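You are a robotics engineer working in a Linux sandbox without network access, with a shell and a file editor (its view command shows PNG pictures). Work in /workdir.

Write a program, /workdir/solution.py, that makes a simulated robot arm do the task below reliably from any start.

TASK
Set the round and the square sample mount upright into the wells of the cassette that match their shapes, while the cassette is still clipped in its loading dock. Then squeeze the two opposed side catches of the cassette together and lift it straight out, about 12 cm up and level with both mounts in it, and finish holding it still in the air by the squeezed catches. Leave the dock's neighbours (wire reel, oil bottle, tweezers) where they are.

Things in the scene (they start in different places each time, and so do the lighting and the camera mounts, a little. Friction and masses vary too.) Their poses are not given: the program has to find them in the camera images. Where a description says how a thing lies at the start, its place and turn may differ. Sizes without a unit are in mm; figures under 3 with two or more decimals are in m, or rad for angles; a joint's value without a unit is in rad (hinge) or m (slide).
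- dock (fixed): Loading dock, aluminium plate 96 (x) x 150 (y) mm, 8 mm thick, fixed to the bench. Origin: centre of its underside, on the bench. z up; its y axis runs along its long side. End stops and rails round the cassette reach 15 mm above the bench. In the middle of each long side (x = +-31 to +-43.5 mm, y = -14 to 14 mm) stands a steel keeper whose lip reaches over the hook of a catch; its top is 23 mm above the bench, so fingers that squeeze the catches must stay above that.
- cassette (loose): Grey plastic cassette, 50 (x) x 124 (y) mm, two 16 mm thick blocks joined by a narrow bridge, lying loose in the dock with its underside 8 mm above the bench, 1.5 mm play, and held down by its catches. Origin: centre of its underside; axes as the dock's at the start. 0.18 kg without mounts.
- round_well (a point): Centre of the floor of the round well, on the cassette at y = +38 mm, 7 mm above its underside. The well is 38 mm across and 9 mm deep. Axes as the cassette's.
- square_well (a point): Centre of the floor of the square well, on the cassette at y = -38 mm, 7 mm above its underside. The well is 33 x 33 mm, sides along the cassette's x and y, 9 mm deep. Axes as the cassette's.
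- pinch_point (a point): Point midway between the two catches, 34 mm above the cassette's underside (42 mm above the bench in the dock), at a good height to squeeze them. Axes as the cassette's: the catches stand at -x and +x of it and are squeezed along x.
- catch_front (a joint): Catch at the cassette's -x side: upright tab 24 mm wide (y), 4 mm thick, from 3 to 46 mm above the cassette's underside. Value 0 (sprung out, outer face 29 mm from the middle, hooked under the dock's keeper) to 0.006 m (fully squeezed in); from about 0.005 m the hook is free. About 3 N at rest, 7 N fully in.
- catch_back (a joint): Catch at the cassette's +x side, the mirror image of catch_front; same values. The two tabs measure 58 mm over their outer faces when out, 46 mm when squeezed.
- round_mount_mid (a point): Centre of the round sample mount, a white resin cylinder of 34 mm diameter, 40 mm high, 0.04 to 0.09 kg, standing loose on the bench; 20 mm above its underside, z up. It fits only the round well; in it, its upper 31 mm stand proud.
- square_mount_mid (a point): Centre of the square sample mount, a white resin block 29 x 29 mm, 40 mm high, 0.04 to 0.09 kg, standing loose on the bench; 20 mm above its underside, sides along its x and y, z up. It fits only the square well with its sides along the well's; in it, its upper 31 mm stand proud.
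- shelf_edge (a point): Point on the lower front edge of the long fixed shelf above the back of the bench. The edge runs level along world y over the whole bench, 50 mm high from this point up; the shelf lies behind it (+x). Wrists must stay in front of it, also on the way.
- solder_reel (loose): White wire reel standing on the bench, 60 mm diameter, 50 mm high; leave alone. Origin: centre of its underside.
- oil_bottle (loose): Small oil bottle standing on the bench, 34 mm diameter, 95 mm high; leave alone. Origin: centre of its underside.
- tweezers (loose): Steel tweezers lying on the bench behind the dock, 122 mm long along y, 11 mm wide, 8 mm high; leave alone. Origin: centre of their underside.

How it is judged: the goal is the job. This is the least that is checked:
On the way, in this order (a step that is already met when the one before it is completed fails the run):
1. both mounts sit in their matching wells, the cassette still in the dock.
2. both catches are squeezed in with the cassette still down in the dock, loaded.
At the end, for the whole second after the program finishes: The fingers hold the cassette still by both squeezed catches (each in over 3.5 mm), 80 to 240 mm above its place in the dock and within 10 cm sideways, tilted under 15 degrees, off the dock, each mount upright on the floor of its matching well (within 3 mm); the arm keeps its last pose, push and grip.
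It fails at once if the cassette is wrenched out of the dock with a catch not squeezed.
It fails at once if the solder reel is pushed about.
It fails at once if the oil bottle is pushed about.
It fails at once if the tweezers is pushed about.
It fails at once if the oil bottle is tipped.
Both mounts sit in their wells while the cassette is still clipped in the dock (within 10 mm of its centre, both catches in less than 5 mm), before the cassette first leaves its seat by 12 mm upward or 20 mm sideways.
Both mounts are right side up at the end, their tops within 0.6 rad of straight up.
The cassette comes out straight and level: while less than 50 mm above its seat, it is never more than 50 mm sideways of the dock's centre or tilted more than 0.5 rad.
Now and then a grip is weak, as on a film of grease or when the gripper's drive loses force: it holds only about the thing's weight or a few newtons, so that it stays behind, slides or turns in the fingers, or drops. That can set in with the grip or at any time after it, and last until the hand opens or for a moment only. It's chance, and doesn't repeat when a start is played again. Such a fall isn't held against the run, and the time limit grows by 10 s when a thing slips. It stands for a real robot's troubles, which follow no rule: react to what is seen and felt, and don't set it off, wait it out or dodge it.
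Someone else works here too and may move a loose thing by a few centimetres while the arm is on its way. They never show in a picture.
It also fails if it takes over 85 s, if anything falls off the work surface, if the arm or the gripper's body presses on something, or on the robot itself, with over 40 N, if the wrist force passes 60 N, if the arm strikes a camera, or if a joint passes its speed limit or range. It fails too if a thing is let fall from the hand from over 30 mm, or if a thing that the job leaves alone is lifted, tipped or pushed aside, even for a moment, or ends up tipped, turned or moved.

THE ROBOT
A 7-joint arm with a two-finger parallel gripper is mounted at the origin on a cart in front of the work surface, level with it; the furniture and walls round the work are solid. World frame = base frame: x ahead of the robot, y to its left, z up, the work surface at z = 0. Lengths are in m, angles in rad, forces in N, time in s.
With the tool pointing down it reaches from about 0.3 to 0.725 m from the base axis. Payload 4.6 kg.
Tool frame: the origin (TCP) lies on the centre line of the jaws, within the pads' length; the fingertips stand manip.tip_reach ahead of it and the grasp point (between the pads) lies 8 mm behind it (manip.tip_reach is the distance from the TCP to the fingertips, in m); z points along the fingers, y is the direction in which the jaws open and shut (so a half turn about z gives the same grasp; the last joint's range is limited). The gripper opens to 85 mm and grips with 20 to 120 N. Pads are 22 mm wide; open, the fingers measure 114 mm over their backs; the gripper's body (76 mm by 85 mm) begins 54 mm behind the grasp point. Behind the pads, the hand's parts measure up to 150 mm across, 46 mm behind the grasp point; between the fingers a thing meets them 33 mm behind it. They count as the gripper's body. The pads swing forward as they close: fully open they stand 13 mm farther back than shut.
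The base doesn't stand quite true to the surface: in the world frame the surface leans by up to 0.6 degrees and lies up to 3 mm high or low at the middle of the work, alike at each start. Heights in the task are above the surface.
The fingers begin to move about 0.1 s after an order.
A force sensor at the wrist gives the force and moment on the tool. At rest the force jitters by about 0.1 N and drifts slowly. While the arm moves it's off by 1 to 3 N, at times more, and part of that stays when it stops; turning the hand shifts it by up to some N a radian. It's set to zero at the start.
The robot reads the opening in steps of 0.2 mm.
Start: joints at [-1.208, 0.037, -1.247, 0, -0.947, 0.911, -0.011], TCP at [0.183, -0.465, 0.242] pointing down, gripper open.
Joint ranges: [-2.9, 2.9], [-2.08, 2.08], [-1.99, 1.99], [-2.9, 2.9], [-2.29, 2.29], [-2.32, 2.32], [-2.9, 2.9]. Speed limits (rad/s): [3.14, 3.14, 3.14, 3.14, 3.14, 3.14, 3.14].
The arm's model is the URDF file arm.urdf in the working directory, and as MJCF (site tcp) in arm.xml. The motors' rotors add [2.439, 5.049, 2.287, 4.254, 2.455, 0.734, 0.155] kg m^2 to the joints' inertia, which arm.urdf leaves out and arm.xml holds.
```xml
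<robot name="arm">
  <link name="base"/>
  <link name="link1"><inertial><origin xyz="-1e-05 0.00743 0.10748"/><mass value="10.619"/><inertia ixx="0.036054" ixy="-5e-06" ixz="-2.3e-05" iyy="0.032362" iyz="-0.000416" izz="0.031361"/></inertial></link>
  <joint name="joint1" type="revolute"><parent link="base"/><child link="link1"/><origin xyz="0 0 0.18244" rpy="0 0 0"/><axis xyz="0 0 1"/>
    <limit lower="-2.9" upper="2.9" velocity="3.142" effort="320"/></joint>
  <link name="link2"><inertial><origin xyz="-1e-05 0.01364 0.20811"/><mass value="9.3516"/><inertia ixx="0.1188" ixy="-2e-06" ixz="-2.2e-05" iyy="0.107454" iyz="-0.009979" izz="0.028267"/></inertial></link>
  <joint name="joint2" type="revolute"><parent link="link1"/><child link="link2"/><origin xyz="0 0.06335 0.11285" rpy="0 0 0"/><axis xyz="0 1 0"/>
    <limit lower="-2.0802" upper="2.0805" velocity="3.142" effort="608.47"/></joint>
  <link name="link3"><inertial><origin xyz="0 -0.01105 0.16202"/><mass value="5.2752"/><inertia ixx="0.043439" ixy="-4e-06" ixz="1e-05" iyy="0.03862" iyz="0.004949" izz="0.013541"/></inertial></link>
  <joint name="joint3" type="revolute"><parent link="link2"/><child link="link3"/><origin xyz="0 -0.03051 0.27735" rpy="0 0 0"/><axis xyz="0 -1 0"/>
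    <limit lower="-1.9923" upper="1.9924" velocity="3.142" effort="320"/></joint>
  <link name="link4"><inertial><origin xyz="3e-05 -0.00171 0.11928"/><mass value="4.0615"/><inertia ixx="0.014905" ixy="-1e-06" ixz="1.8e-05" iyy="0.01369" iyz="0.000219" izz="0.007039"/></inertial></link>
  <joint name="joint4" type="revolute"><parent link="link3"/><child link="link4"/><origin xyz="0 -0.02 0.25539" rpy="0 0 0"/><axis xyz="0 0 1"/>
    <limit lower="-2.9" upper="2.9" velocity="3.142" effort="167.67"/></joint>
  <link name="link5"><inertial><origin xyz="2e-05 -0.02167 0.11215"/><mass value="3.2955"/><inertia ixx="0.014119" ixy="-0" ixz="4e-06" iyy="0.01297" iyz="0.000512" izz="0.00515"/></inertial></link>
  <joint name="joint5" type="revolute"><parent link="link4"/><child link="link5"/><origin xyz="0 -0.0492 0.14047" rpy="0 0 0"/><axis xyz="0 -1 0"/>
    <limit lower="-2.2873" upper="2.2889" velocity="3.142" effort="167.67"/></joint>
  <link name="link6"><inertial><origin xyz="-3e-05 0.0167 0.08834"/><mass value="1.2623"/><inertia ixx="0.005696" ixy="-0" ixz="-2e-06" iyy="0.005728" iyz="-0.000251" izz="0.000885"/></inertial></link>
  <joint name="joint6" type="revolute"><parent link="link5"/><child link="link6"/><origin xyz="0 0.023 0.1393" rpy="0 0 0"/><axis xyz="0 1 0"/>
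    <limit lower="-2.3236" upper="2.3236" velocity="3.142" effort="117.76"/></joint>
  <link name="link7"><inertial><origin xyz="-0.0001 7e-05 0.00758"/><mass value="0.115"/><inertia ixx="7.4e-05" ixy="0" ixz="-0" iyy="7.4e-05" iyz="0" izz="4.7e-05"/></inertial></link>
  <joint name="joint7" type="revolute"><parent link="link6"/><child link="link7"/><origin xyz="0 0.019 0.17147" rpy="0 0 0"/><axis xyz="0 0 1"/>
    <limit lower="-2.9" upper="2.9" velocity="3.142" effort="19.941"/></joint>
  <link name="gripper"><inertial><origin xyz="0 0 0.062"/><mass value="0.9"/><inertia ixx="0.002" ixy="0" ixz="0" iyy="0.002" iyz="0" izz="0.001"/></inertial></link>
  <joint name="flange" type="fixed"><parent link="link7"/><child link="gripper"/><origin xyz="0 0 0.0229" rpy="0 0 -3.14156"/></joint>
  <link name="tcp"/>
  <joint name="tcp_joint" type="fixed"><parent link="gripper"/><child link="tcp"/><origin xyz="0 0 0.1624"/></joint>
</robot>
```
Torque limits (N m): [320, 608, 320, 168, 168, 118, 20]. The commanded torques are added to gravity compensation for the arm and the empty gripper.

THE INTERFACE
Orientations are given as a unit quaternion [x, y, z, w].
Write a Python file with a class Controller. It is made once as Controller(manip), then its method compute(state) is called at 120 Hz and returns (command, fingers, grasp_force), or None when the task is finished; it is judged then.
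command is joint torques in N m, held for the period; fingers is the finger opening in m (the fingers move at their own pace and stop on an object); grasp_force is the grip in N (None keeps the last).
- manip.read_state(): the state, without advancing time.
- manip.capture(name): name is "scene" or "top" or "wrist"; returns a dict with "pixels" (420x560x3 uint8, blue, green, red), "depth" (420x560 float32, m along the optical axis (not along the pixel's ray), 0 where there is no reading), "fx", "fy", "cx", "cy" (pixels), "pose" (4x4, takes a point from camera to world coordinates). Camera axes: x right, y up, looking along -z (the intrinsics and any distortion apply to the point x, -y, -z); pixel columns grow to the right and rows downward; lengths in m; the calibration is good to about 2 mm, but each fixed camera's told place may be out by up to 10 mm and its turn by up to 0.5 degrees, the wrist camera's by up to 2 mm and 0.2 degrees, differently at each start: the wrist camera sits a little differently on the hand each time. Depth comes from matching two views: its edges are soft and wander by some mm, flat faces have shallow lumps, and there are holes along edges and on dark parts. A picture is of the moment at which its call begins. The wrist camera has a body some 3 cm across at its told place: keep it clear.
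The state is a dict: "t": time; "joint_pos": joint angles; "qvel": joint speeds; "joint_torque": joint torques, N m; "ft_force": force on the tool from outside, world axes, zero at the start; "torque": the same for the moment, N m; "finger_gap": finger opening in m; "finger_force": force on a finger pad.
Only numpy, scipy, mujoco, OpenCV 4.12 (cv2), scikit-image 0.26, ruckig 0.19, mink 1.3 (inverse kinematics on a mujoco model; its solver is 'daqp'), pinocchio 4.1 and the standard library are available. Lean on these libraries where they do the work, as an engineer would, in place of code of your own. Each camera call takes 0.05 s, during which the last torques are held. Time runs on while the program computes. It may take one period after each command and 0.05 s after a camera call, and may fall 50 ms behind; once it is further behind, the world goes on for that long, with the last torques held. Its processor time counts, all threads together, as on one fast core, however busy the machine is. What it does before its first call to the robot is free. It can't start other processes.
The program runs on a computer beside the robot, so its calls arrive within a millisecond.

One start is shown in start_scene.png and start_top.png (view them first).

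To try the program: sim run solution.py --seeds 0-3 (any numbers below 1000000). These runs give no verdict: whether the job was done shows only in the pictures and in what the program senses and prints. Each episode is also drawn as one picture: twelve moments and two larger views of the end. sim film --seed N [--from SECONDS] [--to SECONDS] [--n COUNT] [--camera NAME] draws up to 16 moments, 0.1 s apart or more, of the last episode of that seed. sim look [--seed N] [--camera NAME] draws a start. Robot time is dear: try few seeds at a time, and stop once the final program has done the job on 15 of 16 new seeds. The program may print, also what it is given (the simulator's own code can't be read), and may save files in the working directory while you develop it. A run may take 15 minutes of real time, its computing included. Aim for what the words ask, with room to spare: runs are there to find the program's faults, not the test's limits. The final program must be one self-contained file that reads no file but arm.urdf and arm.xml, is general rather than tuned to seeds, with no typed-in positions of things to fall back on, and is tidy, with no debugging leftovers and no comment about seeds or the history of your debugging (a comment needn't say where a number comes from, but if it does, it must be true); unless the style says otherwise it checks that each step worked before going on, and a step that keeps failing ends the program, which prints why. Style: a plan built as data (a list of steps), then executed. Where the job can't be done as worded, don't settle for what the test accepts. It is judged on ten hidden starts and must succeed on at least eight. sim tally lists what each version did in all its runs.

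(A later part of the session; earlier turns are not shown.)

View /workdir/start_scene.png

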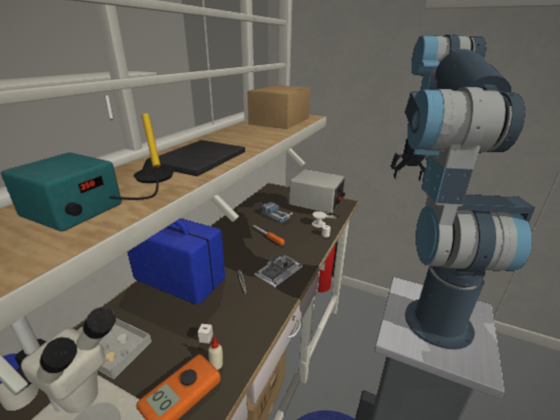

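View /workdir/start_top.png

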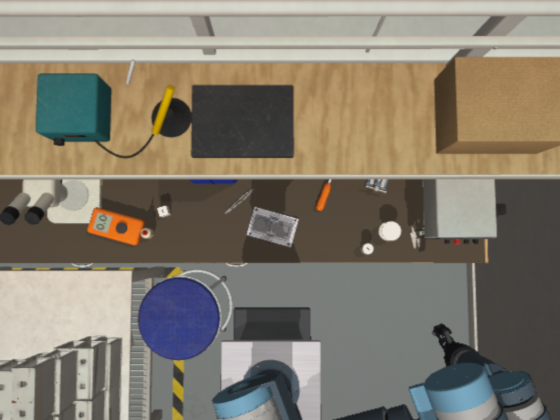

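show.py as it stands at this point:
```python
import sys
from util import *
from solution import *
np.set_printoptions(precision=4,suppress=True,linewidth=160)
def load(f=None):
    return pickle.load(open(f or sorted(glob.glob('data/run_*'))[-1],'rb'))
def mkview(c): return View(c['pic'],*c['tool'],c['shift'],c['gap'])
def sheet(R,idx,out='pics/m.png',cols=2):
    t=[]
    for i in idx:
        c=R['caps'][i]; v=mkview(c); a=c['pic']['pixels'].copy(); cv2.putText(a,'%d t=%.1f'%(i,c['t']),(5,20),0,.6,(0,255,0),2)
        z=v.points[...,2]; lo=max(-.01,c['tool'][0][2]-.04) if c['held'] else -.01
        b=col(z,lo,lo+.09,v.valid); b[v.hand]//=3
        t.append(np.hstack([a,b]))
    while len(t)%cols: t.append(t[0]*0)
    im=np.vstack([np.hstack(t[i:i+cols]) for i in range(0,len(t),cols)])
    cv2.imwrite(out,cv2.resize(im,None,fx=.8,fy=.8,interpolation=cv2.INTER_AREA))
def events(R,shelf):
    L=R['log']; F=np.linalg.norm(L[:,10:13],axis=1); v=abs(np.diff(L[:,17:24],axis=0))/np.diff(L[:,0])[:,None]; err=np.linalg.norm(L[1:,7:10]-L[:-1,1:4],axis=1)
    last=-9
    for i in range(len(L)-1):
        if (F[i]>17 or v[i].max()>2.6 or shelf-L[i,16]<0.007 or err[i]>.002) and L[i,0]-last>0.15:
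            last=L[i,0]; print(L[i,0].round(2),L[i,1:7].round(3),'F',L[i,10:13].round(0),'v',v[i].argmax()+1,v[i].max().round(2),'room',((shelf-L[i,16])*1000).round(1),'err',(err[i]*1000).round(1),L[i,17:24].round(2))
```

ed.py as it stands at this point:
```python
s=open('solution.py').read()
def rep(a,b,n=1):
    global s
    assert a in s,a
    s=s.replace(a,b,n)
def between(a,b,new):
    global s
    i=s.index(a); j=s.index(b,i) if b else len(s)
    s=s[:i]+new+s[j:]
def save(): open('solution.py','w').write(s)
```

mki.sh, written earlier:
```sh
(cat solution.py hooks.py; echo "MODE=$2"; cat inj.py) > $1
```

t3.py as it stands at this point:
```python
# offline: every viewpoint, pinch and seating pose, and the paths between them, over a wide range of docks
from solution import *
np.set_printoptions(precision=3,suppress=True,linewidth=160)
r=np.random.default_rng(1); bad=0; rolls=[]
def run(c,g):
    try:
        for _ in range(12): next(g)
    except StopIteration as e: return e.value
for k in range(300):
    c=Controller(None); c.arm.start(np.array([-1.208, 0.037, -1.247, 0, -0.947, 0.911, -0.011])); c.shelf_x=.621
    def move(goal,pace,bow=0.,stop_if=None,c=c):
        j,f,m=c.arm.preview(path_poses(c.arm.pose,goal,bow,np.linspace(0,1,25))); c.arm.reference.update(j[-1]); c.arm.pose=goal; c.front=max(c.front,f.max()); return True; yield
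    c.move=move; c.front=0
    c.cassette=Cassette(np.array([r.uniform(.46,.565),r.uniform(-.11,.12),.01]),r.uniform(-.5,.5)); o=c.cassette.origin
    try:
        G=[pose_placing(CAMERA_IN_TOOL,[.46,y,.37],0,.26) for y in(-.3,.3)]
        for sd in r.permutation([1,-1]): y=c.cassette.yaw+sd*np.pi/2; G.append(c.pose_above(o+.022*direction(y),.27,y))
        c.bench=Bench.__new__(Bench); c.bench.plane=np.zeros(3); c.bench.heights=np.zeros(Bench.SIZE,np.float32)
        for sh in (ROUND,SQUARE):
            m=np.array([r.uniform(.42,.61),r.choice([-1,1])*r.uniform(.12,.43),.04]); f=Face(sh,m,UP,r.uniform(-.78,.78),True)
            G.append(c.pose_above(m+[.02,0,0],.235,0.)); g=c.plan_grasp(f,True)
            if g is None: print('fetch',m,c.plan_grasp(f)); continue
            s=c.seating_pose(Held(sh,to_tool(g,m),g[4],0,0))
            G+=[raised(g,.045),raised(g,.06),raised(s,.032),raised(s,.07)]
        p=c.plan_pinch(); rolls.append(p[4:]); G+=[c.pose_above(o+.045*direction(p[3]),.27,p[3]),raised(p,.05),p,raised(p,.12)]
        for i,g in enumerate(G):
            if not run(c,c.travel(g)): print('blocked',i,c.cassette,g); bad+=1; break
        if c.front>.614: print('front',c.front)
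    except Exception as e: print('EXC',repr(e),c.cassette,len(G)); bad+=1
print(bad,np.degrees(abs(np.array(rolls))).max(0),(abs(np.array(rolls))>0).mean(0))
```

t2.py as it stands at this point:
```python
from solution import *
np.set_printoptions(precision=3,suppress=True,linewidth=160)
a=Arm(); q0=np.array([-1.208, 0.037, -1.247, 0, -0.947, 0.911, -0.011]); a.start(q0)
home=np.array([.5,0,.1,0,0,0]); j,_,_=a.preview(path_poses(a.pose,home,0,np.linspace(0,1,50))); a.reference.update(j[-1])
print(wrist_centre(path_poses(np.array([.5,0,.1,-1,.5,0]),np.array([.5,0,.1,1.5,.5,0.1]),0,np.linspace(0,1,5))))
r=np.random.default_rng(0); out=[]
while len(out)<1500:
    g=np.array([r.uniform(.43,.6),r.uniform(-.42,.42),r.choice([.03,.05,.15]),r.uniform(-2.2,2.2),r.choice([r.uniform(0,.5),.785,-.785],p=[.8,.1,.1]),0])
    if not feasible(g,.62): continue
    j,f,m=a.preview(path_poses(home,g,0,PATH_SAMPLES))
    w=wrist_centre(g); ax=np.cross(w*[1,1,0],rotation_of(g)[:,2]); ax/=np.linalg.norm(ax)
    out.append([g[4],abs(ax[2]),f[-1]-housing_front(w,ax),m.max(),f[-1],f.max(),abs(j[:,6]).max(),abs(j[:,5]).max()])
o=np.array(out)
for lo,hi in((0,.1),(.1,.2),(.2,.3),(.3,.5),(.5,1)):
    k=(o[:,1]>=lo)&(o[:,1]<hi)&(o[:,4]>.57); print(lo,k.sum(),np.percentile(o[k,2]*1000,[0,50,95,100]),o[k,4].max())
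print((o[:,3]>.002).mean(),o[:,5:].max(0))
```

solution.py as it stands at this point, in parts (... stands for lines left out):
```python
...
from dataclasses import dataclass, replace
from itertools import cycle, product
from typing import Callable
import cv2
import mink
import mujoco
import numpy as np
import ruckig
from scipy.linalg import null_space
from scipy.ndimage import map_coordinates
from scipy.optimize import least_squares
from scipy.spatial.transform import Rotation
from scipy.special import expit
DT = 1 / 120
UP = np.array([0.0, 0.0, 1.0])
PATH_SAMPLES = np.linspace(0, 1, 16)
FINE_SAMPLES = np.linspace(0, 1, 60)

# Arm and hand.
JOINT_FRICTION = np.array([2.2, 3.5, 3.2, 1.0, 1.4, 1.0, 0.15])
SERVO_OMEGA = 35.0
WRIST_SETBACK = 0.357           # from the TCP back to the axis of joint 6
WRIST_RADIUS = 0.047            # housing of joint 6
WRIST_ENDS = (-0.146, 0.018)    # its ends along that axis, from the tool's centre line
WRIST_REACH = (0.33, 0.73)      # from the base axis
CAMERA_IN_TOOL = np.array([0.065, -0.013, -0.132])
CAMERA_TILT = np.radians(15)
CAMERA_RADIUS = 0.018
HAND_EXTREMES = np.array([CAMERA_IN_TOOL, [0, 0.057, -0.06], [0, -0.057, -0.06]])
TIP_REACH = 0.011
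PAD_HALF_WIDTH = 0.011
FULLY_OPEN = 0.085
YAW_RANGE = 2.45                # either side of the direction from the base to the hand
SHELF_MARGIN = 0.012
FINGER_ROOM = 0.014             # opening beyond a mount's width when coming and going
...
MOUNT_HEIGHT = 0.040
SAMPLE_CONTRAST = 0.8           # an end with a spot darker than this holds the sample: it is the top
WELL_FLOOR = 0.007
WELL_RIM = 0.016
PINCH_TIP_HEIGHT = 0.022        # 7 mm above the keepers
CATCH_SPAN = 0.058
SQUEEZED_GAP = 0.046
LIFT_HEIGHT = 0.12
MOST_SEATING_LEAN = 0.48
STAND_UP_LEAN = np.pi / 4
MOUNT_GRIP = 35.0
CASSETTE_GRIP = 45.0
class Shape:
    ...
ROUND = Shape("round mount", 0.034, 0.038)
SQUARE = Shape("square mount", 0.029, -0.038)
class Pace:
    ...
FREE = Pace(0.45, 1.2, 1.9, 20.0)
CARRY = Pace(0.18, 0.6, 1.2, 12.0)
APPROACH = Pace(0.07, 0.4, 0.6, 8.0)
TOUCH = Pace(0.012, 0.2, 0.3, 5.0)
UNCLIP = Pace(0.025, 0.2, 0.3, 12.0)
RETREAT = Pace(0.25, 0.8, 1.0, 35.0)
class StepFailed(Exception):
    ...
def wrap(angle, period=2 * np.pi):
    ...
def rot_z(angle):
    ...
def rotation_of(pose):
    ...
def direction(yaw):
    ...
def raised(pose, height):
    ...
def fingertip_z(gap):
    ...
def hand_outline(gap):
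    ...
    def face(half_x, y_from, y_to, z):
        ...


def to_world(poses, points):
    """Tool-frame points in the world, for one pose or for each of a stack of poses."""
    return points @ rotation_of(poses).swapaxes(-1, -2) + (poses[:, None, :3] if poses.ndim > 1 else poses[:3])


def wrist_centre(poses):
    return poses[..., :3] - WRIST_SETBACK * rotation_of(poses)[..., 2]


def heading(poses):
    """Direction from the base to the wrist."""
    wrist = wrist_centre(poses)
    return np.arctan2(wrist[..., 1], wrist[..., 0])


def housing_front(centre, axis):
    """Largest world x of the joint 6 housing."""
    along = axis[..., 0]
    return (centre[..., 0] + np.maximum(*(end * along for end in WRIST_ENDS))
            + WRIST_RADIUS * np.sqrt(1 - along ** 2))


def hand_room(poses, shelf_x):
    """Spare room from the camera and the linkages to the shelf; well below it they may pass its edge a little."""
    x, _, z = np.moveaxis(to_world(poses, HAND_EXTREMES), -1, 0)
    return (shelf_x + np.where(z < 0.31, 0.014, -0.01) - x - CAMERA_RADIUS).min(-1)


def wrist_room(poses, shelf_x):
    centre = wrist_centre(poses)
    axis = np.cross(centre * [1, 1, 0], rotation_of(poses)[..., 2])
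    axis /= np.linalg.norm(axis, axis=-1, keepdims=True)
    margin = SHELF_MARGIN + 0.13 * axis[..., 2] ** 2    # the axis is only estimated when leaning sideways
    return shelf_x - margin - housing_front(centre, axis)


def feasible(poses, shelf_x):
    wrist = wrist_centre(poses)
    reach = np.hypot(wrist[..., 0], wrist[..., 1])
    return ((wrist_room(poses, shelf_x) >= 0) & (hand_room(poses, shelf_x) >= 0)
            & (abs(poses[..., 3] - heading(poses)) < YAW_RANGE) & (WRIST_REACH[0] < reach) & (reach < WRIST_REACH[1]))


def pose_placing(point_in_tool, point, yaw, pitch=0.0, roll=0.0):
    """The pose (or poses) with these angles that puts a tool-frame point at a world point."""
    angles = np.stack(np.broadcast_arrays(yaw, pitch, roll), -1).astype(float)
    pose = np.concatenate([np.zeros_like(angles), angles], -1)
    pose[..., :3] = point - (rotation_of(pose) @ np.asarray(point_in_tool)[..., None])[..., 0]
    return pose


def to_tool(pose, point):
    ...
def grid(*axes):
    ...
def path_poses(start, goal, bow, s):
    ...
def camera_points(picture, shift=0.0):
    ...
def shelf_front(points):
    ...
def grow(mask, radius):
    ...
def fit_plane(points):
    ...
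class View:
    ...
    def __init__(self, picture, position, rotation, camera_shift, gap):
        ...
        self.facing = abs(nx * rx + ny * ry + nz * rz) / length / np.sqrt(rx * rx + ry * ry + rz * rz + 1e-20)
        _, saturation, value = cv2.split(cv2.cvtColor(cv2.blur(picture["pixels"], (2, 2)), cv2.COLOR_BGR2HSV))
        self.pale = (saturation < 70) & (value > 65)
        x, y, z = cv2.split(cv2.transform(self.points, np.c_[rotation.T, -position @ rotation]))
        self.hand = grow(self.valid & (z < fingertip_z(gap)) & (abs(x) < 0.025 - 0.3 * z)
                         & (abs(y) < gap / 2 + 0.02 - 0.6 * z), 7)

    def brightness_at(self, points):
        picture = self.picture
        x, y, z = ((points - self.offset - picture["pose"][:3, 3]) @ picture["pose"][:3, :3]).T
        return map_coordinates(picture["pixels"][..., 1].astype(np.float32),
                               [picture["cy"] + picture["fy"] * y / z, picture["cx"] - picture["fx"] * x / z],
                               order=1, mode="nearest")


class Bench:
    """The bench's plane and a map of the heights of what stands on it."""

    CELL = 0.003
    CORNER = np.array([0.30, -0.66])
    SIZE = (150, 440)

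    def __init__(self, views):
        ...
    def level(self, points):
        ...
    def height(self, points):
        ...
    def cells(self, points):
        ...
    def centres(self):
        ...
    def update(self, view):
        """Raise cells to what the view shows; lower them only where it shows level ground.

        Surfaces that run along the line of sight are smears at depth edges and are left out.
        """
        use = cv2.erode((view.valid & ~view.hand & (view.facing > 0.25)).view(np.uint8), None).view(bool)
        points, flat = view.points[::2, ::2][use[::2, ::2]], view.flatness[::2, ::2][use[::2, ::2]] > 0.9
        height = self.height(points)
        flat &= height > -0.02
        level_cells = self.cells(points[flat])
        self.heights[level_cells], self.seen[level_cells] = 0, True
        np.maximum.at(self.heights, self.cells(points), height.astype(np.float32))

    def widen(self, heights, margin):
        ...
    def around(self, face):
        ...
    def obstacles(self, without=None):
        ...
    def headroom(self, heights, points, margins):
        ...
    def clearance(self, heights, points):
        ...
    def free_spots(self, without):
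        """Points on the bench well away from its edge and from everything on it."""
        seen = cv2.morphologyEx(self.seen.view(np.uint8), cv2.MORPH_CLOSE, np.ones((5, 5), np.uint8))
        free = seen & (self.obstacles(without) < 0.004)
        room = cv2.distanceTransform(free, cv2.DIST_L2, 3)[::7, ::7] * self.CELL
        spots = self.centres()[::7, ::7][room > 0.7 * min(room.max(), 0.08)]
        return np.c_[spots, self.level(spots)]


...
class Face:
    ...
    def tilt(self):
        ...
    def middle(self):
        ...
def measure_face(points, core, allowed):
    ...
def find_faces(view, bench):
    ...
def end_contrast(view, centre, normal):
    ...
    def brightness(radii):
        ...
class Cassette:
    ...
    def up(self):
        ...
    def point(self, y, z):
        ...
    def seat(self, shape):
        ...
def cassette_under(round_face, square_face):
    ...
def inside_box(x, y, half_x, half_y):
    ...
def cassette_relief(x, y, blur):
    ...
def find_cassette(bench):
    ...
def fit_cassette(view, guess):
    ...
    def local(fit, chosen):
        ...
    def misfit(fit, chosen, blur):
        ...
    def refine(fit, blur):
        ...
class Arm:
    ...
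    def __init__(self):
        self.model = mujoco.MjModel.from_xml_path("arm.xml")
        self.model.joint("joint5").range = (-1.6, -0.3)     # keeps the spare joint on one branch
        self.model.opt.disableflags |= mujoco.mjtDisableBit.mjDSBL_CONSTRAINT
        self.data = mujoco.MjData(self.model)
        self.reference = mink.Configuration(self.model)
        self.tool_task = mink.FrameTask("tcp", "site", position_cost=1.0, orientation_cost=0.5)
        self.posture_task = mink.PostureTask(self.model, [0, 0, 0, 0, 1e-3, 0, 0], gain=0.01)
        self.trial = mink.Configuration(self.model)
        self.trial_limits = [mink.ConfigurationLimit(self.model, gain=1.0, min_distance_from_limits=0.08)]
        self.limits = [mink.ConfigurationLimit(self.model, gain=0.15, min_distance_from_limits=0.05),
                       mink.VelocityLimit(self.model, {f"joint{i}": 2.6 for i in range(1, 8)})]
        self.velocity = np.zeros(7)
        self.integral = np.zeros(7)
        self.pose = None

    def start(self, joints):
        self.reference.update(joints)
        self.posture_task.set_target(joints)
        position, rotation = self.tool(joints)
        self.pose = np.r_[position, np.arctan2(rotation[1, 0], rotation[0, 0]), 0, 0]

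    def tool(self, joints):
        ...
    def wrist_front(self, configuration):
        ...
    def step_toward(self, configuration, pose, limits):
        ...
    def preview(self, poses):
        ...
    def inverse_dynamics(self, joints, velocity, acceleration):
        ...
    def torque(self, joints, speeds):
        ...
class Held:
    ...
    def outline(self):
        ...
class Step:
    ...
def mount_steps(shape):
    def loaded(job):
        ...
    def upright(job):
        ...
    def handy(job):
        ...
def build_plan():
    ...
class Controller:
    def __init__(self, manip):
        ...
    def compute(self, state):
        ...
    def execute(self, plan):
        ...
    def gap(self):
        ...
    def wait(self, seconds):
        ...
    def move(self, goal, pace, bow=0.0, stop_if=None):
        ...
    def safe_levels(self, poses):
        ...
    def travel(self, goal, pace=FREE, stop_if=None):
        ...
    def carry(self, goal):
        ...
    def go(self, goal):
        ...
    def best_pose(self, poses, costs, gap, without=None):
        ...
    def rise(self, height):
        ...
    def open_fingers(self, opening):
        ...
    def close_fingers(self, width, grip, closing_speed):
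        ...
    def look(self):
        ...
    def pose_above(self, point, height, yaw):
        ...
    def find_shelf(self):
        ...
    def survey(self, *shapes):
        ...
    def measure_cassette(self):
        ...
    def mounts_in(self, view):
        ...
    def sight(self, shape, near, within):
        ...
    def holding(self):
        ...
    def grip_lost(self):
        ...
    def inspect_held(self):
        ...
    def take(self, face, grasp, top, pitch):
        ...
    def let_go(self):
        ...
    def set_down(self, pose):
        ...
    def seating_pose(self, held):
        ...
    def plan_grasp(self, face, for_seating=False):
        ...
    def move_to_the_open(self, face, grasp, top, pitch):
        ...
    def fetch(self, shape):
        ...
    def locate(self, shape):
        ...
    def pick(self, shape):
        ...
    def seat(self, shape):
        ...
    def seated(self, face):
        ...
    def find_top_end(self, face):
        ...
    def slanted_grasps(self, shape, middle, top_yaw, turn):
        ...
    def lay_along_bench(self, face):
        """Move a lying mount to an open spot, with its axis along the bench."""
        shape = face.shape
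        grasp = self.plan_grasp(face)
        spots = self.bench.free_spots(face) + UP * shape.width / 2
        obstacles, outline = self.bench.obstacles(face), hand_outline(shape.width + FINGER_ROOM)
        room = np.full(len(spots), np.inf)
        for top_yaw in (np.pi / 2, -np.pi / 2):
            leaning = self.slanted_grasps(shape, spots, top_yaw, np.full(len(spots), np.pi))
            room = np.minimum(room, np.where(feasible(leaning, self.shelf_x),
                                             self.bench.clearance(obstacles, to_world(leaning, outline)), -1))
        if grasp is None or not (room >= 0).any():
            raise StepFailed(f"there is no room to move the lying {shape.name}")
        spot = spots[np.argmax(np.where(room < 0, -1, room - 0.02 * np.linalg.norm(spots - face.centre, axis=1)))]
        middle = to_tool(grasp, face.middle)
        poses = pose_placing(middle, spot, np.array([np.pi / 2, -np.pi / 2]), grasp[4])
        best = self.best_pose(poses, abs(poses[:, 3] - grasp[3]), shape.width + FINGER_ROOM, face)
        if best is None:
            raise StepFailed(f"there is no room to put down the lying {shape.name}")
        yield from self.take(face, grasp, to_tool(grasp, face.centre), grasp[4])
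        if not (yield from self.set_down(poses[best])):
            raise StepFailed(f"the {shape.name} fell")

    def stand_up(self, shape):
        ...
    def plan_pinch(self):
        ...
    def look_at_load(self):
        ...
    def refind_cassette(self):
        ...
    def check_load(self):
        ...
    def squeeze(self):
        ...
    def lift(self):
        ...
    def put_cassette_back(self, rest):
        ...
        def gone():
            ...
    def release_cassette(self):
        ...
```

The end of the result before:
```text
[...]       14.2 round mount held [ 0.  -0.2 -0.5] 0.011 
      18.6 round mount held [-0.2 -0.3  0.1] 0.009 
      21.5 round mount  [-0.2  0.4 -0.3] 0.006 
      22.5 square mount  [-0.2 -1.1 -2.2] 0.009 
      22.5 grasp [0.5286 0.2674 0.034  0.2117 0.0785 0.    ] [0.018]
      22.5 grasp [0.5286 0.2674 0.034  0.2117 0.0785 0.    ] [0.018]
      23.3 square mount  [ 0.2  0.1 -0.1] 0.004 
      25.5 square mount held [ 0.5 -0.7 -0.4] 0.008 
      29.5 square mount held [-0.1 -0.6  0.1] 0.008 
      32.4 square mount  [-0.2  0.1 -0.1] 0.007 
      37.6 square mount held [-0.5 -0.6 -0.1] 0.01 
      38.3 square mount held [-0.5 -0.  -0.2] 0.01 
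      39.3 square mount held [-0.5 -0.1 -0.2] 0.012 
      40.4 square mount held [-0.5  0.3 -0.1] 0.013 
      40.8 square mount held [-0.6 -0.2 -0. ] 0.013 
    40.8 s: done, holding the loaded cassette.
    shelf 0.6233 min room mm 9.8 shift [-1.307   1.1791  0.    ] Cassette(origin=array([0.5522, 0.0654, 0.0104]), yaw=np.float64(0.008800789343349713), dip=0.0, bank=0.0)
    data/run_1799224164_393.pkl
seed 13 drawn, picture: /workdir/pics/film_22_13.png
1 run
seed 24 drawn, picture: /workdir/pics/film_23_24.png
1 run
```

```bash
cd /workdir; sed -i "s/c.move=move;/c.move=move; c.state={'finger_gap':.085};/" t3.py; python t3.py | tail -20; python -m pyflakes solution.py 2>&1 | head; awk 'length>120' solution.py; grep -n "np.sign\|heading(" solution.py
```

```text
fetch [ 0.607 -0.233  0.04 ] [ 0.607 -0.234  0.03  -0.689  0.628  0.   ]
fetch [0.606 0.374 0.04 ] [0.606 0.375 0.03  0.734 0.681 0.   ]
0 [8. 4.] [0.017 0.067]
149:def heading(poses):
180:            & (abs(poses[..., 3] - heading(poses)) < YAW_RANGE) & (WRIST_REACH[0] < reach) & (reach < WRIST_REACH[1]))
240:    return centre, normal * np.sign(normal[2])
867:        side = np.sign(self.arm.pose[1])
```

```bash
cd /workdir; sh mki.sh inj1.py "dict(topple='square',yaw=-0.3)"; cat >> inj1.py <<'E'
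_E=Controller
class Controller(_E):
    def find_top_end(s,f):
        if 'f' not in s.done: s.done.add('f'); return None
        return (yield from super().find_top_end(f))
    def plan_pinch(s):
        x=s.shelf_x; s.shelf_x=s.cassette.origin[0]+0.047+0.012-0.012
        try: p=super().plan_pinch()
        except StepFailed:
            s.shelf_x=x; p=super().plan_pinch(); side=np.sign(p[3]); c=to_world(p,np.array([0,0,-.006])); p=pose_placing(np.array([0,0,-.006]),c,p[3],0,-side*.07)
        s.shelf_x=x; print('pinch',p); return p
E
sim run inj1.py --seeds 3
```

```text
seed 3: stopped at 95.01 s: out of time (95.01 s, 0.07 s of it while the program computed)
  peaks (forces smoothed over 0.04 s; joint_speed as a share of its limit): {'wrist_N': 15.46, 'joint_speed': 0.62}; upsets: ['round_mount was moved 25 mm at 2.4 s']
  printed:
      11.0 round mount  [ 0.9 -0.  -1.6] 0.006 
      11.0 grasp [ 0.5494 -0.2471  0.0355  0.      0.      0.    ] [0.018]
      11.0 grasp [ 0.5494 -0.2471  0.0355  0.      0.      0.    ] [0.018]
      11.9 round mount  [0.9 0.1 0.2] 0.003 
      14.1 round mount held [-0.3 -0.4 -0.4] 0.004 
      18.2 round mount held [ 0.5 -0.5  0.1] 0.005 
      21.0 round mount  [-0.   0.3 -0. ] 0.015 
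      22.0 square mount  [ 0.5 -0.5 -1.8] 0.01 
      22.0 grasp [0.551  0.1703 0.0352 0.3269 0.1047 0.    ] [0.018]
      22.0 grasp [0.551  0.1703 0.0352 0.3269 0.1047 0.    ] [0.018]
      22.9 square mount  [1.  0.1 0.3] 0.009 
      25.1 square mount held [ 0.1 -0.8 -0.3] 0.006 
    INJECT topple 32.275
      32.4 square mount held None None None
    33.3 s: 'seat square mount' failed: the square mount fell
      35.0 square mount  [ -7.4   1.7 -12.8] 0.008 LYING -0.26
      35.0 grasp [ 0.5446  0.1722  0.0222 -0.2582  0.1571  0.    ] [0.018]
      35.9 square mount  [0.  0.1 0.2] 0.006 LYING -0.28
      46.5 square mount  [ -1.   -0.6 -12.8] 0.004 LYING 1.50
    48.9 s: 'stand up square mount' failed: there is no room to stand the square mount up
      51.4 square mount  [ -0.1  -0.  -12.8] 0.002 LYING 1.49
      52.9 grasp [ 0.4685 -0.1762  0.0222  1.4913  0.      0.    ] [0.018]
      53.8 square mount  [1.4 0.8 0.3] 0.01 LYING 1.54
      60.7 square mount  [ -1.   -1.2 -12.8] 0.002 LYING 1.47
    63.2 s: 'stand up square mount' failed: there is no room to stand the square mount up
      65.8 square mount  [  0.6   0.1 -12.8] 0.008 LYING 1.57
    67.8 s: 'stand up square mount' failed: the arm's way is blocked
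      69.3 square mount  [ -0.3   0.  -12.8] 0.003 LYING -1.53
      82.1 square mount  [-1.   6.3 -1.8] 0.011 
      82.1 grasp [ 0.4685 -0.1902  0.0352  0.0114  0.      0.    ] [0.018]
      82.1 grasp [ 0.4685 -0.1902  0.0352  0.0114  0.      0.    ] [0.018]
      83.0 square mount  [1.1 0.  0.3] 0.002 
    shelf 0.6218 min room mm 14.1 shift [ 0.233  -0.2579  0.    ] Cassette(origin=array([ 0.4671, -0.0417,  0.0109]), yaw=np.float64(0.07442510696480142), dip=0.0, bank=0.0)
    data/run_1799224368_573.pkl
      85.2 square mount held [ 0.1 -0.8 -0.3] 0.008 
      87.6 square mount held [ 0.4 -0.7  0.1] 0.006 
      90.5 square mount  [-0.3 -0.4  0.2] 0.006 
    pinch [ 0.4675 -0.0417  0.0387 -1.4964  0.      0.07  ]
    pinch [ 0.4675 -0.0417  0.0387 -1.4964  0.      0.07  ]
seed 3 drawn, picture: /workdir/pics/film_24_3.png
1 run
```

```bash
cd /workdir; python - <<'E'
from show import *
R=load('data/run_1799224368_573.pkl'); caps=R['caps']; b=Bench([mkview(c) for c in caps[2:5]])
for c in caps[5:]:
    if c['t']<49 and not c['held']: v=mkview(c); b.update(v)
    if 46<c['t']<47: f=[x for x in find_faces(v,b) if x.shape is SQUARE][0]
print(f); L=R['log']
for t in(48.8,52.8,63.1,66,67.5,72,75,78): print(t,L[np.searchsorted(L[:,0],t),1:7])
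c=Controller(None); c.bench=b; c.shelf_x=.6218
for ty in(f.yaw,f.yaw+np.pi):
    g=c.slanted_grasps(SQUARE,f.middle,ty,np.array([0,np.pi])); print(g,feasible(g,.6218),wrist_room(g,.6218),heading(g),b.clearance(b.obstacles(f),to_world(g,hand_outline(.043))))
sp=b.free_spots(f); im=col(b.heights,0,.1,b.heights>0); im[b.cells(sp)]=255
cv2.imwrite('pics/m.png',cv2.resize(im[::-1,::-1],None,fx=3.5,fy=3.5,interpolation=0))
for ty in (1.57,-1.57):
  for tu in (0,np.pi):
    g=c.slanted_grasps(SQUARE,sp+[0,0,.0145],ty,np.full(len(sp),tu)); print(ty,tu); print(np.c_[sp[:,:2]*1000,feasible(g,.6218),wrist_room(g,.6218)*1000,b.clearance(b.obstacles(f),to_world(g,hand_outline(.043)))*1000].round().astype(int).T)
E
```

View /workdir/pics/m.png

```text
Face(shape=Shape(name='square mount', width=0.029, well_y=-0.038), centre=array([ 0.4685, -0.1761,  0.0321]), normal=array([0.0025, 0.0026, 1.    ]), yaw=np.float64(1.4984136314477123), standing=False, marked=False)
48.8 [ 0.4704 -0.3304  0.1206  1.4984  0.5    -0.    ]
52.8 [ 0.487  -0.1073  0.1512  1.4913 -0.2    -0.    ]
63.1 [ 0.466  -0.352   0.1207  1.4699  0.5    -0.    ]
66 [ 0.4263 -0.2068  0.1481  0.0741 -0.0007  0.0094]
67.5 [ 0.4824 -0.1276  0.1578  1.5667 -0.2    -0.    ]
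72 [ 0.45   -0.0444  0.1207 -1.5323  0.5     0.    ]
75 [ 0.4685 -0.1879  0.0304 -1.5323  0.7854 -0.    ]
78 [ 0.4695 -0.2022  0.0516 -1.5708 -0.7854 -0.    ]
[[ 0.4692 -0.1665  0.0233  1.4984 -0.7854  0.    ]
 [ 0.4692 -0.1665  0.0233 -1.6432  0.7854  0.    ]] [False False] [-0.0054 -0.0054] [0.1732 0.1732] [0.    0.003]
[[ 0.4678 -0.1858  0.0233 -1.6432 -0.7854  0.    ]
 [ 0.4678 -0.1858  0.0233  1.4984  0.7854  0.    ]] [ True  True] [0.0631 0.0631] [-0.7718 -0.7718] [0.003 0.003]
1.57 0
[[ 470  470  470  470  470  470  470  470  470  470  470  470  470  470  490  490  490  490  490  490  490  490  490  490  490  490  490  511  511  511  511
   511  511  511  511  511  511  511  511  532  532  532  532  532  532  532  532  532  532  554  554  554  554  554  554  554  554  554  554  554  554  574
   574  574  574  574  574  574  574  574  574  574  574  574  574  574  574  574  574  595  595  595  595  595  595  595  595  595  595  595  595  595  595
   595  616  616]
 [-302 -280 -260 -239 -218 -196   97  118  140  202  223  244  266  287 -302 -280 -260 -239 -218 -196 -176   97  118  244  266  287  307 -302 -280 -260 -239
  -218 -196 -176   97  244  266  287  307 -322 -302 -280 -260 -239 -218  266  287  307  328 -344 -322 -302 -280 -260 -239  244  266  287  307  328  350 -428
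  -406 -386 -365 -344 -322 -302 -280 -260 -239  -50  -29  244  266  287  307  328  350 -428 -406 -302 -280 -260  -91  -71  266  287  307  328  350  370  392
   412  -91  -71]
 [   1    1    1    1    1    1    0    0    0    0    0    0    0    0    1    1    1    1    0    0    0    0    0    0    0    0    0    0    0    0    0
     0    0    0    0    0    0    0    0    0    0    0    0    0    0    0    0    0    0    0    0    0    0    0    0    0    0    0    0    0    0    0
     0    0    0    0    0    0    0    0    0    0    0    0    0    0    0    0    0    0    0    0    0    0    0    0    0    0    0    0    0    0    0
     0    0    0]
 [  27   28   28   23   19   15  -21  -22  -23  -26  -26  -27  -27  -28    6    7    7    2   -2   -6  -10  -41  -42  -47  -48  -48  -49  -15  -14  -14  -19
   -23  -26  -30  -61  -68  -68  -69  -69  -36  -36  -35  -35  -39  -43  -89  -89  -90  -90  -57  -57  -57  -56  -56  -60 -108 -109 -110 -110 -111 -111  -77
   -77  -78  -78  -78  -78  -78  -77  -77  -81 -108 -110 -129 -130 -130 -131 -131 -132  -98  -98  -99  -98  -98 -123 -126 -150 -151 -151 -152 -152 -153 -153
  -153 -144 -146]
 [  18   18   18   18    9   -3   18   15   12    6   -3   -3   -3   -3   18   18   18   18   15   -3    0    0   -3   -3   -3   -3   -3   18   18   18   18
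    15   -3    0    0   -3   -3   -3   -3   18   18   18   18   18    3    9    3   -3   -3   18   18   18   18   18   15   18   18    9   -3    0    3    9
     6   18   18   18   18   18   18   18   12   18   18   18   18   18   18    9    3    9   -3   18   18   18   18   18   12    3   18   18   15    3    0
     0   18   18]]
1.57 3.141592653589793
[[ 470  470  470  470  470  470  470  470  470  470  470  470  470  470  490  490  490  490  490  490  490  490  490  490  490  490  490  511  511  511  511
   511  511  511  511  511  511  511  511  532  532  532  532  532  532  532  532  532  532  554  554  554  554  554  554  554  554  554  554  554  554  574
   574  574  574  574  574  574  574  574  574  574  574  574  574  574  574  574  574  595  595  595  595  595  595  595  595  595  595  595  595  595  595
   595  616  616]
 [-302 -280 -260 -239 -218 -196   97  118  140  202  223  244  266  287 -302 -280 -260 -239 -218 -196 -176   97  118  244  266  287  307 -302 -280 -260 -239
  -218 -196 -176   97  244  266  287  307 -322 -302 -280 -260 -239 -218  266  287  307  328 -344 -322 -302 -280 -260 -239  244  266  287  307  328  350 -428
  -406 -386 -365 -344 -322 -302 -280 -260 -239  -50  -29  244  266  287  307  328  350 -428 -406 -302 -280 -260  -91  -71  266  287  307  328  350  370  392
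   412  -91  -71]
 [   1    1    1    1    1    1    0    0    0    0    0    0    0    0    1    1    1    1    0    0    0    0    0    0    0    0    0    0    0    0    0
     0    0    0    0    0    0    0    0    0    0    0    0    0    0    0    0    0    0    0    0    0    0    0    0    0    0    0    0    0    0    0
     0    0    0    0    0    0    0    0    0    0    0    0    0    0    0    0    0    0    0    0    0    0    0    0    0    0    0    0    0    0    0
     0    0    0]
 [  27   28   28   23   19   15  -21  -22  -23  -26  -26  -27  -27  -28    6    7    7    2   -2   -6  -10  -41  -42  -47  -48  -48  -49  -15  -14  -14  -19
   -23  -26  -30  -61  -68  -68  -69  -69  -36  -36  -35  -35  -39  -43  -89  -89  -90  -90  -57  -57  -57  -56  -56  -60 -108 -109 -110 -110 -111 -111  -77
   -77  -78  -78  -78  -78  -78  -77  -77  -81 -108 -110 -129 -130 -130 -131 -131 -132  -98  -98  -99  -98  -98 -123 -126 -150 -151 -151 -152 -152 -153 -153
  -153 -144 -146]
 [  18   18   18   18   18   18   18   15   12   18    9    3   -3   -3   18   18   18   18   18   18   18    0   -3    3   -3   -3   -3   18   18   18   18
    18   18   18    0    0   -3   -3   -3   18   18   18   18   18    3    9    3   -3   -3   18   18   18   18   18   15   18   18    9   -3    0    3    9
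     6   18   18   18   18   18   18   18   12   18   18   18   18   18   18    9    3    9   -3   18   18   18   18   18   12    3   18   18   15    3    0
     0   18   18]]
-1.57 0
[[ 470  470  470  470  470  470  470  470  470  470  470  470  470  470  490  490  490  490  490  490  490  490  490  490  490  490  490  511  511  511  511
   511  511  511  511  511  511  511  511  532  532  532  532  532  532  532  532  532  532  554  554  554  554  554  554  554  554  554  554  554  554  574
   574  574  574  574  574  574  574  574  574  574  574  574  574  574  574  574  574  595  595  595  595  595  595  595  595  595  595  595  595  595  595
   595  616  616]
 [-302 -280 -260 -239 -218 -196   97  118  140  202  223  244  266  287 -302 -280 -260 -239 -218 -196 -176   97  118  244  266  287  307 -302 -280 -260 -239
  -218 -196 -176   97  244  266  287  307 -322 -302 -280 -260 -239 -218  266  287  307  328 -344 -322 -302 -280 -260 -239  244  266  287  307  328  350 -428
  -406 -386 -365 -344 -322 -302 -280 -260 -239  -50  -29  244  266  287  307  328  350 -428 -406 -302 -280 -260  -91  -71  266  287  307  328  350  370  392
   412  -91  -71]
 [   0    1    1    1    1    1    1    1    1    1    1    1    1    1    0    0    1    1    1    1    1    1    1    1    1    1    0    0    0    0    1
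     1    1    1    0    0    0    0    0    0    0    0    0    0    0    0    0    0    0    0    0    0    0    0    0    0    0    0    0    0    0    0
     0    0    0    0    0    0    0    0    0    0    0    0    0    0    0    0    0    0    0    0    0    0    0    0    0    0    0    0    0    0    0
     0    0    0]
 [  55   53   52   50   49   47   29   28   28   27   27   28   27   23   32   31   29   28   26   25   23    8    7    7    6    2   -2   10    8    7    5
     4    2    1  -14  -14  -15  -19  -23  -12  -13  -14  -16  -17  -18  -36  -40  -43  -47  -33  -34  -35  -37  -38  -39  -56  -57  -60  -64  -68  -71  -50
   -51  -53  -54  -55  -56  -58  -59  -60  -61  -72  -73  -77  -78  -81  -85  -88  -92  -73  -74  -80  -81  -82  -91  -92  -98 -102 -106 -109 -112 -115 -118
  -121 -113 -114]
 [  -3   -3   -3   -3   -3   15   -3   -3   -3   12   12   18   18   18   -3   -3   -3   -3   -3   15   18   -3    0    6   15   18   18   -3   -3   -3    0
     3   18   18   -3    3   -3   15    3   -3   -3   -3   12   18   18   -3   15    3    3   -3   -3    0    6   18   18    3   -3   15    3    3   12   -3
    -3   -3   -3   -3    3    0   15   18   18   18   18    3   -3    3    3    3   15   -3   -3   -3    0    9   15   18   -3   -3   -3   -3   12   15   18
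    18   15   18]]
-1.57 3.141592653589793
[[ 470  470  470  470  470  470  470  470  470  470  470  470  470  470  490  490  490  490  490  490  490  490  490  490  490  490  490  511  511  511  511
   511  511  511  511  511  511  511  511  532  532  532  532  532  532  532  532  532  532  554  554  554  554  554  554  554  554  554  554  554  554  574
   574  574  574  574  574  574  574  574  574  574  574  574  574  574  574  574  574  595  595  595  595  595  595  595  595  595  595  595  595  595  595
   595  616  616]
 [-302 -280 -260 -239 -218 -196   97  118  140  202  223  244  266  287 -302 -280 -260 -239 -218 -196 -176   97  118  244  266  287  307 -302 -280 -260 -239
  -218 -196 -176   97  244  266  287  307 -322 -302 -280 -260 -239 -218  266  287  307  328 -344 -322 -302 -280 -260 -239  244  266  287  307  328  350 -428
  -406 -386 -365 -344 -322 -302 -280 -260 -239  -50  -29  244  266  287  307  328  350 -428 -406 -302 -280 -260  -91  -71  266  287  307  328  350  370  392
   412  -91  -71]
 [   0    1    1    1    1    1    1    1    1    1    1    1    1    1    0    0    1    1    1    1    1    1    1    1    1    1    0    0    0    0    1
     1    1    1    0    0    0    0    0    0    0    0    0    0    0    0    0    0    0    0    0    0    0    0    0    0    0    0    0    0    0    0
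     0    0    0    0    0    0    0    0    0    0    0    0    0    0    0    0    0    0    0    0    0    0    0    0    0    0    0    0    0    0    0
     0    0    0]
 [  55   53   52   50   49   47   29   28   28   27   27   28   27   23   32   31   29   28   26   25   23    8    7    7    6    2   -2   10    8    7    5
     4    2    1  -14  -14  -15  -19  -23  -12  -13  -14  -16  -17  -18  -36  -40  -43  -47  -33  -34  -35  -37  -38  -39  -56  -57  -60  -64  -68  -71  -50
   -51  -53  -54  -55  -56  -58  -59  -60  -61  -72  -73  -77  -78  -81  -85  -88  -92  -73  -74  -80  -81  -82  -91  -92  -98 -102 -106 -109 -112 -115 -118
  -121 -113 -114]
 [  -3   -3   12   18   18   18   -3    6   18   12   12   18   18   18   -3   -3   12   18   18   18   18   -3    6    6   15   18   18   -3   -3   12   18
    18   18   18   -3    3   -3   18   18   -3   -3   -3   12   18   18   -3   18   18   18   -3   -3    0    6   18   18    3   -3   18   18   18   18   -3
    -3   -3   -3    0    3    0   15   18   18   18   18    3   -3    3    3    9   18   -3   -3   -3    0    9   15   18   -3   -3   -3   -3   12   15   18
    18   15   18]]
```

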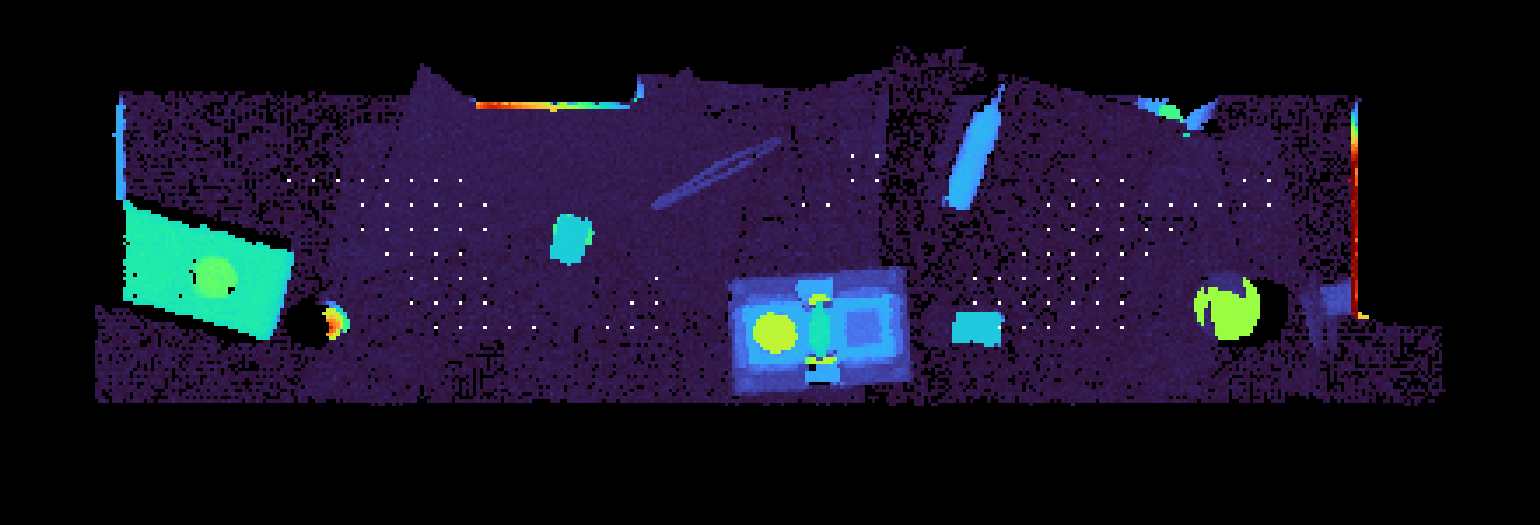

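```bash
cd /workdir; python - <<'E'
from ed import *
between("def wrist_centre","def housing_front",'''def wrist_of(poses):
    """Centre and axis of joint 6, and the forearm's heading, with joint 5 at its usual bend."""
    pointing = rotation_of(poses)[..., 2]
    centre = poses[..., :3] - WRIST_SETBACK * pointing
    joint5 = centre + 0.1 * UP
    for _ in range(6):
        heading = np.arctan2(joint5[..., 1], joint5[..., 0])
        out, up = np.hypot(joint5[..., 0], joint5[..., 1]), joint5[..., 2] - SHOULDER_HEIGHT
        span = np.hypot(out, up)
        cosine = (span ** 2 + FOREARM ** 2 - UPPER_ARM ** 2) / (2 * span * FOREARM)
        slope = (np.arctan2(up, out) - np.arccos(cosine.clip(-1, 1)))[..., None]
        forearm = np.cos(slope) * direction(heading) + np.sin(slope) * UP
        axis = np.cross(forearm, pointing)
        axis /= np.linalg.norm(axis, axis=-1, keepdims=True)
        joint5 = centre - WRIST_LINK * (np.cos(WRIST_BEND) * forearm + np.sin(WRIST_BEND) * np.cross(axis, forearm))
    return centre, axis, heading


''')
between("def wrist_room","def pose_placing",'''def feasible(poses, shelf_x):
    """Whether poses are within the arm's reach and clear of the shelf."""
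    centre, axis, heading = wrist_of(poses)
    reach = np.hypot(centre[..., 0], centre[..., 1])
    return ((housing_front(centre, axis) < shelf_x - SHELF_MARGIN) & (hand_room(poses, shelf_x) >= 0)
            & (abs(poses[..., 3] - heading) < YAW_RANGE) & (WRIST_REACH[0] < reach) & (reach < WRIST_REACH[1]))


''')
rep("WRIST_SETBACK = ","SHOULDER_HEIGHT, UPPER_ARM, FOREARM, WRIST_LINK = 0.295, 0.277, 0.396, 0.139\nWRIST_BEND = 0.95               # of joint 5, unless the elbow's range demands more\nWRIST_SETBACK = ")
rep("        self.posture_task.set_target(joints)\n","")
rep("        self.trial = mink","        self.posture_task.set_target(np.array([0, 0, 0, 0, -WRIST_BEND, 0, 0]))\n        self.trial = mink")
between("    def brightness_at","class Bench:",'''    def project(self, points):
        """Rows, columns and depths of world points."""
        picture = self.picture
        x, y, z = ((points - self.offset - picture["pose"][:3, 3]) @ picture["pose"][:3, :3]).T
        return picture["cy"] + picture["fy"] * y / z, picture["cx"] - picture["fx"] * x / z, -z

    def brightness_at(self, points):
        return map_coordinates(self.picture["pixels"][..., 1].astype(np.float32), self.project(points)[:2],
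                               order=1, mode="nearest")

    def sees_through(self, points):
        rows, columns, depths = self.project(points)
        seen = map_coordinates(self.picture["depth"] * ~self.hand, [rows, columns], order=0)
        return (depths > 0) & (seen > depths + 0.003)


''')
between('        """Raise cells to what','    def widen','''        """Raise cells to what the view shows; lower those whose old top it sees through.

        Surfaces that run along the line of sight are smears at depth edges and are left out.
        """
        use = cv2.erode((view.valid & ~view.hand & (view.facing > 0.25)).view(np.uint8), None).view(bool)
        points, flat = view.points[::2, ::2][use[::2, ::2]], view.flatness[::2, ::2][use[::2, ::2]] > 0.9
        height = self.height(points)
        level = np.zeros(self.SIZE, bool)
        level[self.cells(points[flat & (height > -0.02)])] = True
        self.seen |= level
        places, old = self.centres()[level], self.heights[level]
        gone = (old < 0.01) | view.sees_through(np.c_[places, self.level(places) + old])
        self.heights[level] = np.where(gone, 0, old)
        np.maximum.at(self.heights, self.cells(points), height.astype(np.float32))

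''')
between("        spots = self.bench.free_spots(face) + UP","        middle = to_tool(grasp",'''        spots = self.bench.free_spots(face) + UP * shape.width / 2
        obstacles, outline = self.bench.obstacles(face), hand_outline(shape.width + FINGER_ROOM)
        room = np.full(len(spots), np.inf)
        for top_yaw in (np.pi / 2, -np.pi / 2):
            leaning = self.slanted_grasps(shape, spots, top_yaw, np.full(len(spots), np.pi))
            room = np.minimum(room, np.where(feasible(leaning, self.shelf_x - 0.025),
                                             self.bench.clearance(obstacles, to_world(leaning, outline)), -1))
        if grasp is None or not (room > 0).any():
            raise StepFailed(f"there is no room to move the lying {shape.name}")
        spot = spots[np.argmax(np.where(room > 0, room - 0.02 * np.linalg.norm(spots - face.centre, axis=1), -1))]
''')
rep("room > 0.7 * min(room.max(), 0.08)","room > 0.6 * min(room.max(), 0.08)")
save()
t=open('t2.py').read()
t=t.replace("print(wrist_centre(","(wrist_of(").replace("w=wrist_centre(g); ax=np.cross(w*[1,1,0],rotation_of(g)[:,2]); ax/=np.linalg.norm(ax)","w,ax,_=wrist_of(g)")
open('t2.py','w').write(t)
E
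python t2.py; python t3.py | tail; python - <<'E'
from show import *
import time
R=load('data/run_1799224368_573.pkl'); caps=R['caps']; b=Bench([mkview(c) for c in caps[2:5]])
for c in caps[5:]:
    if c['t']<49 and not c['held']: v=mkview(c); t=time.time(); b.update(v); dt=time.time()-t
    if 46<c['t']<47: f=[x for x in find_faces(v,b) if x.shape is SQUARE][0]
print(dt)
c=Controller(None); c.bench=b; c.shelf_x=.6218
sp=b.free_spots(f); im=col(b.heights,0,.1,b.heights>0); room=np.inf
for ty in (1.57,-1.57):
    g=c.slanted_grasps(SQUARE,sp+[0,0,.0145],ty,np.full(len(sp),np.pi)); room=np.minimum(room,np.where(feasible(g,.6218-.025),b.clearance(b.obstacles(f),to_world(g,hand_outline(.043))),-1))
im[b.cells(sp[room>0])]=255
cv2.imwrite('pics/m.png',cv2.resize(im[::-1,::-1],None,fx=3.5,fy=3.5,interpolation=0))
E
```

View /workdir/pics/m.png

```text
0 102 [-1.58  -0.876  0.131  0.187] 0.6068113585965401
0.1 61 [-1.531 -0.841  0.11   0.2  ] 0.6071060003002858
0.2 52 [-1.453 -0.899  0.034  0.163] 0.6059900496545204
0.3 53 [-2.192 -0.586  0.075  0.101] 0.6066679414408194
0.5 23 [-2.709 -0.149  0.252  0.293] 0.605821731048735
0.019333333333333334 [0.772 2.451 1.436]
fetch [ 0.607 -0.233  0.04 ] [ 0.607 -0.234  0.03  -0.689  0.628  0.   ]
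fetch [0.606 0.374 0.04 ] [0.606 0.375 0.03  0.734 0.681 0.   ]
0 [8. 4.] [0.02  0.063]
0.006566286087036133
```

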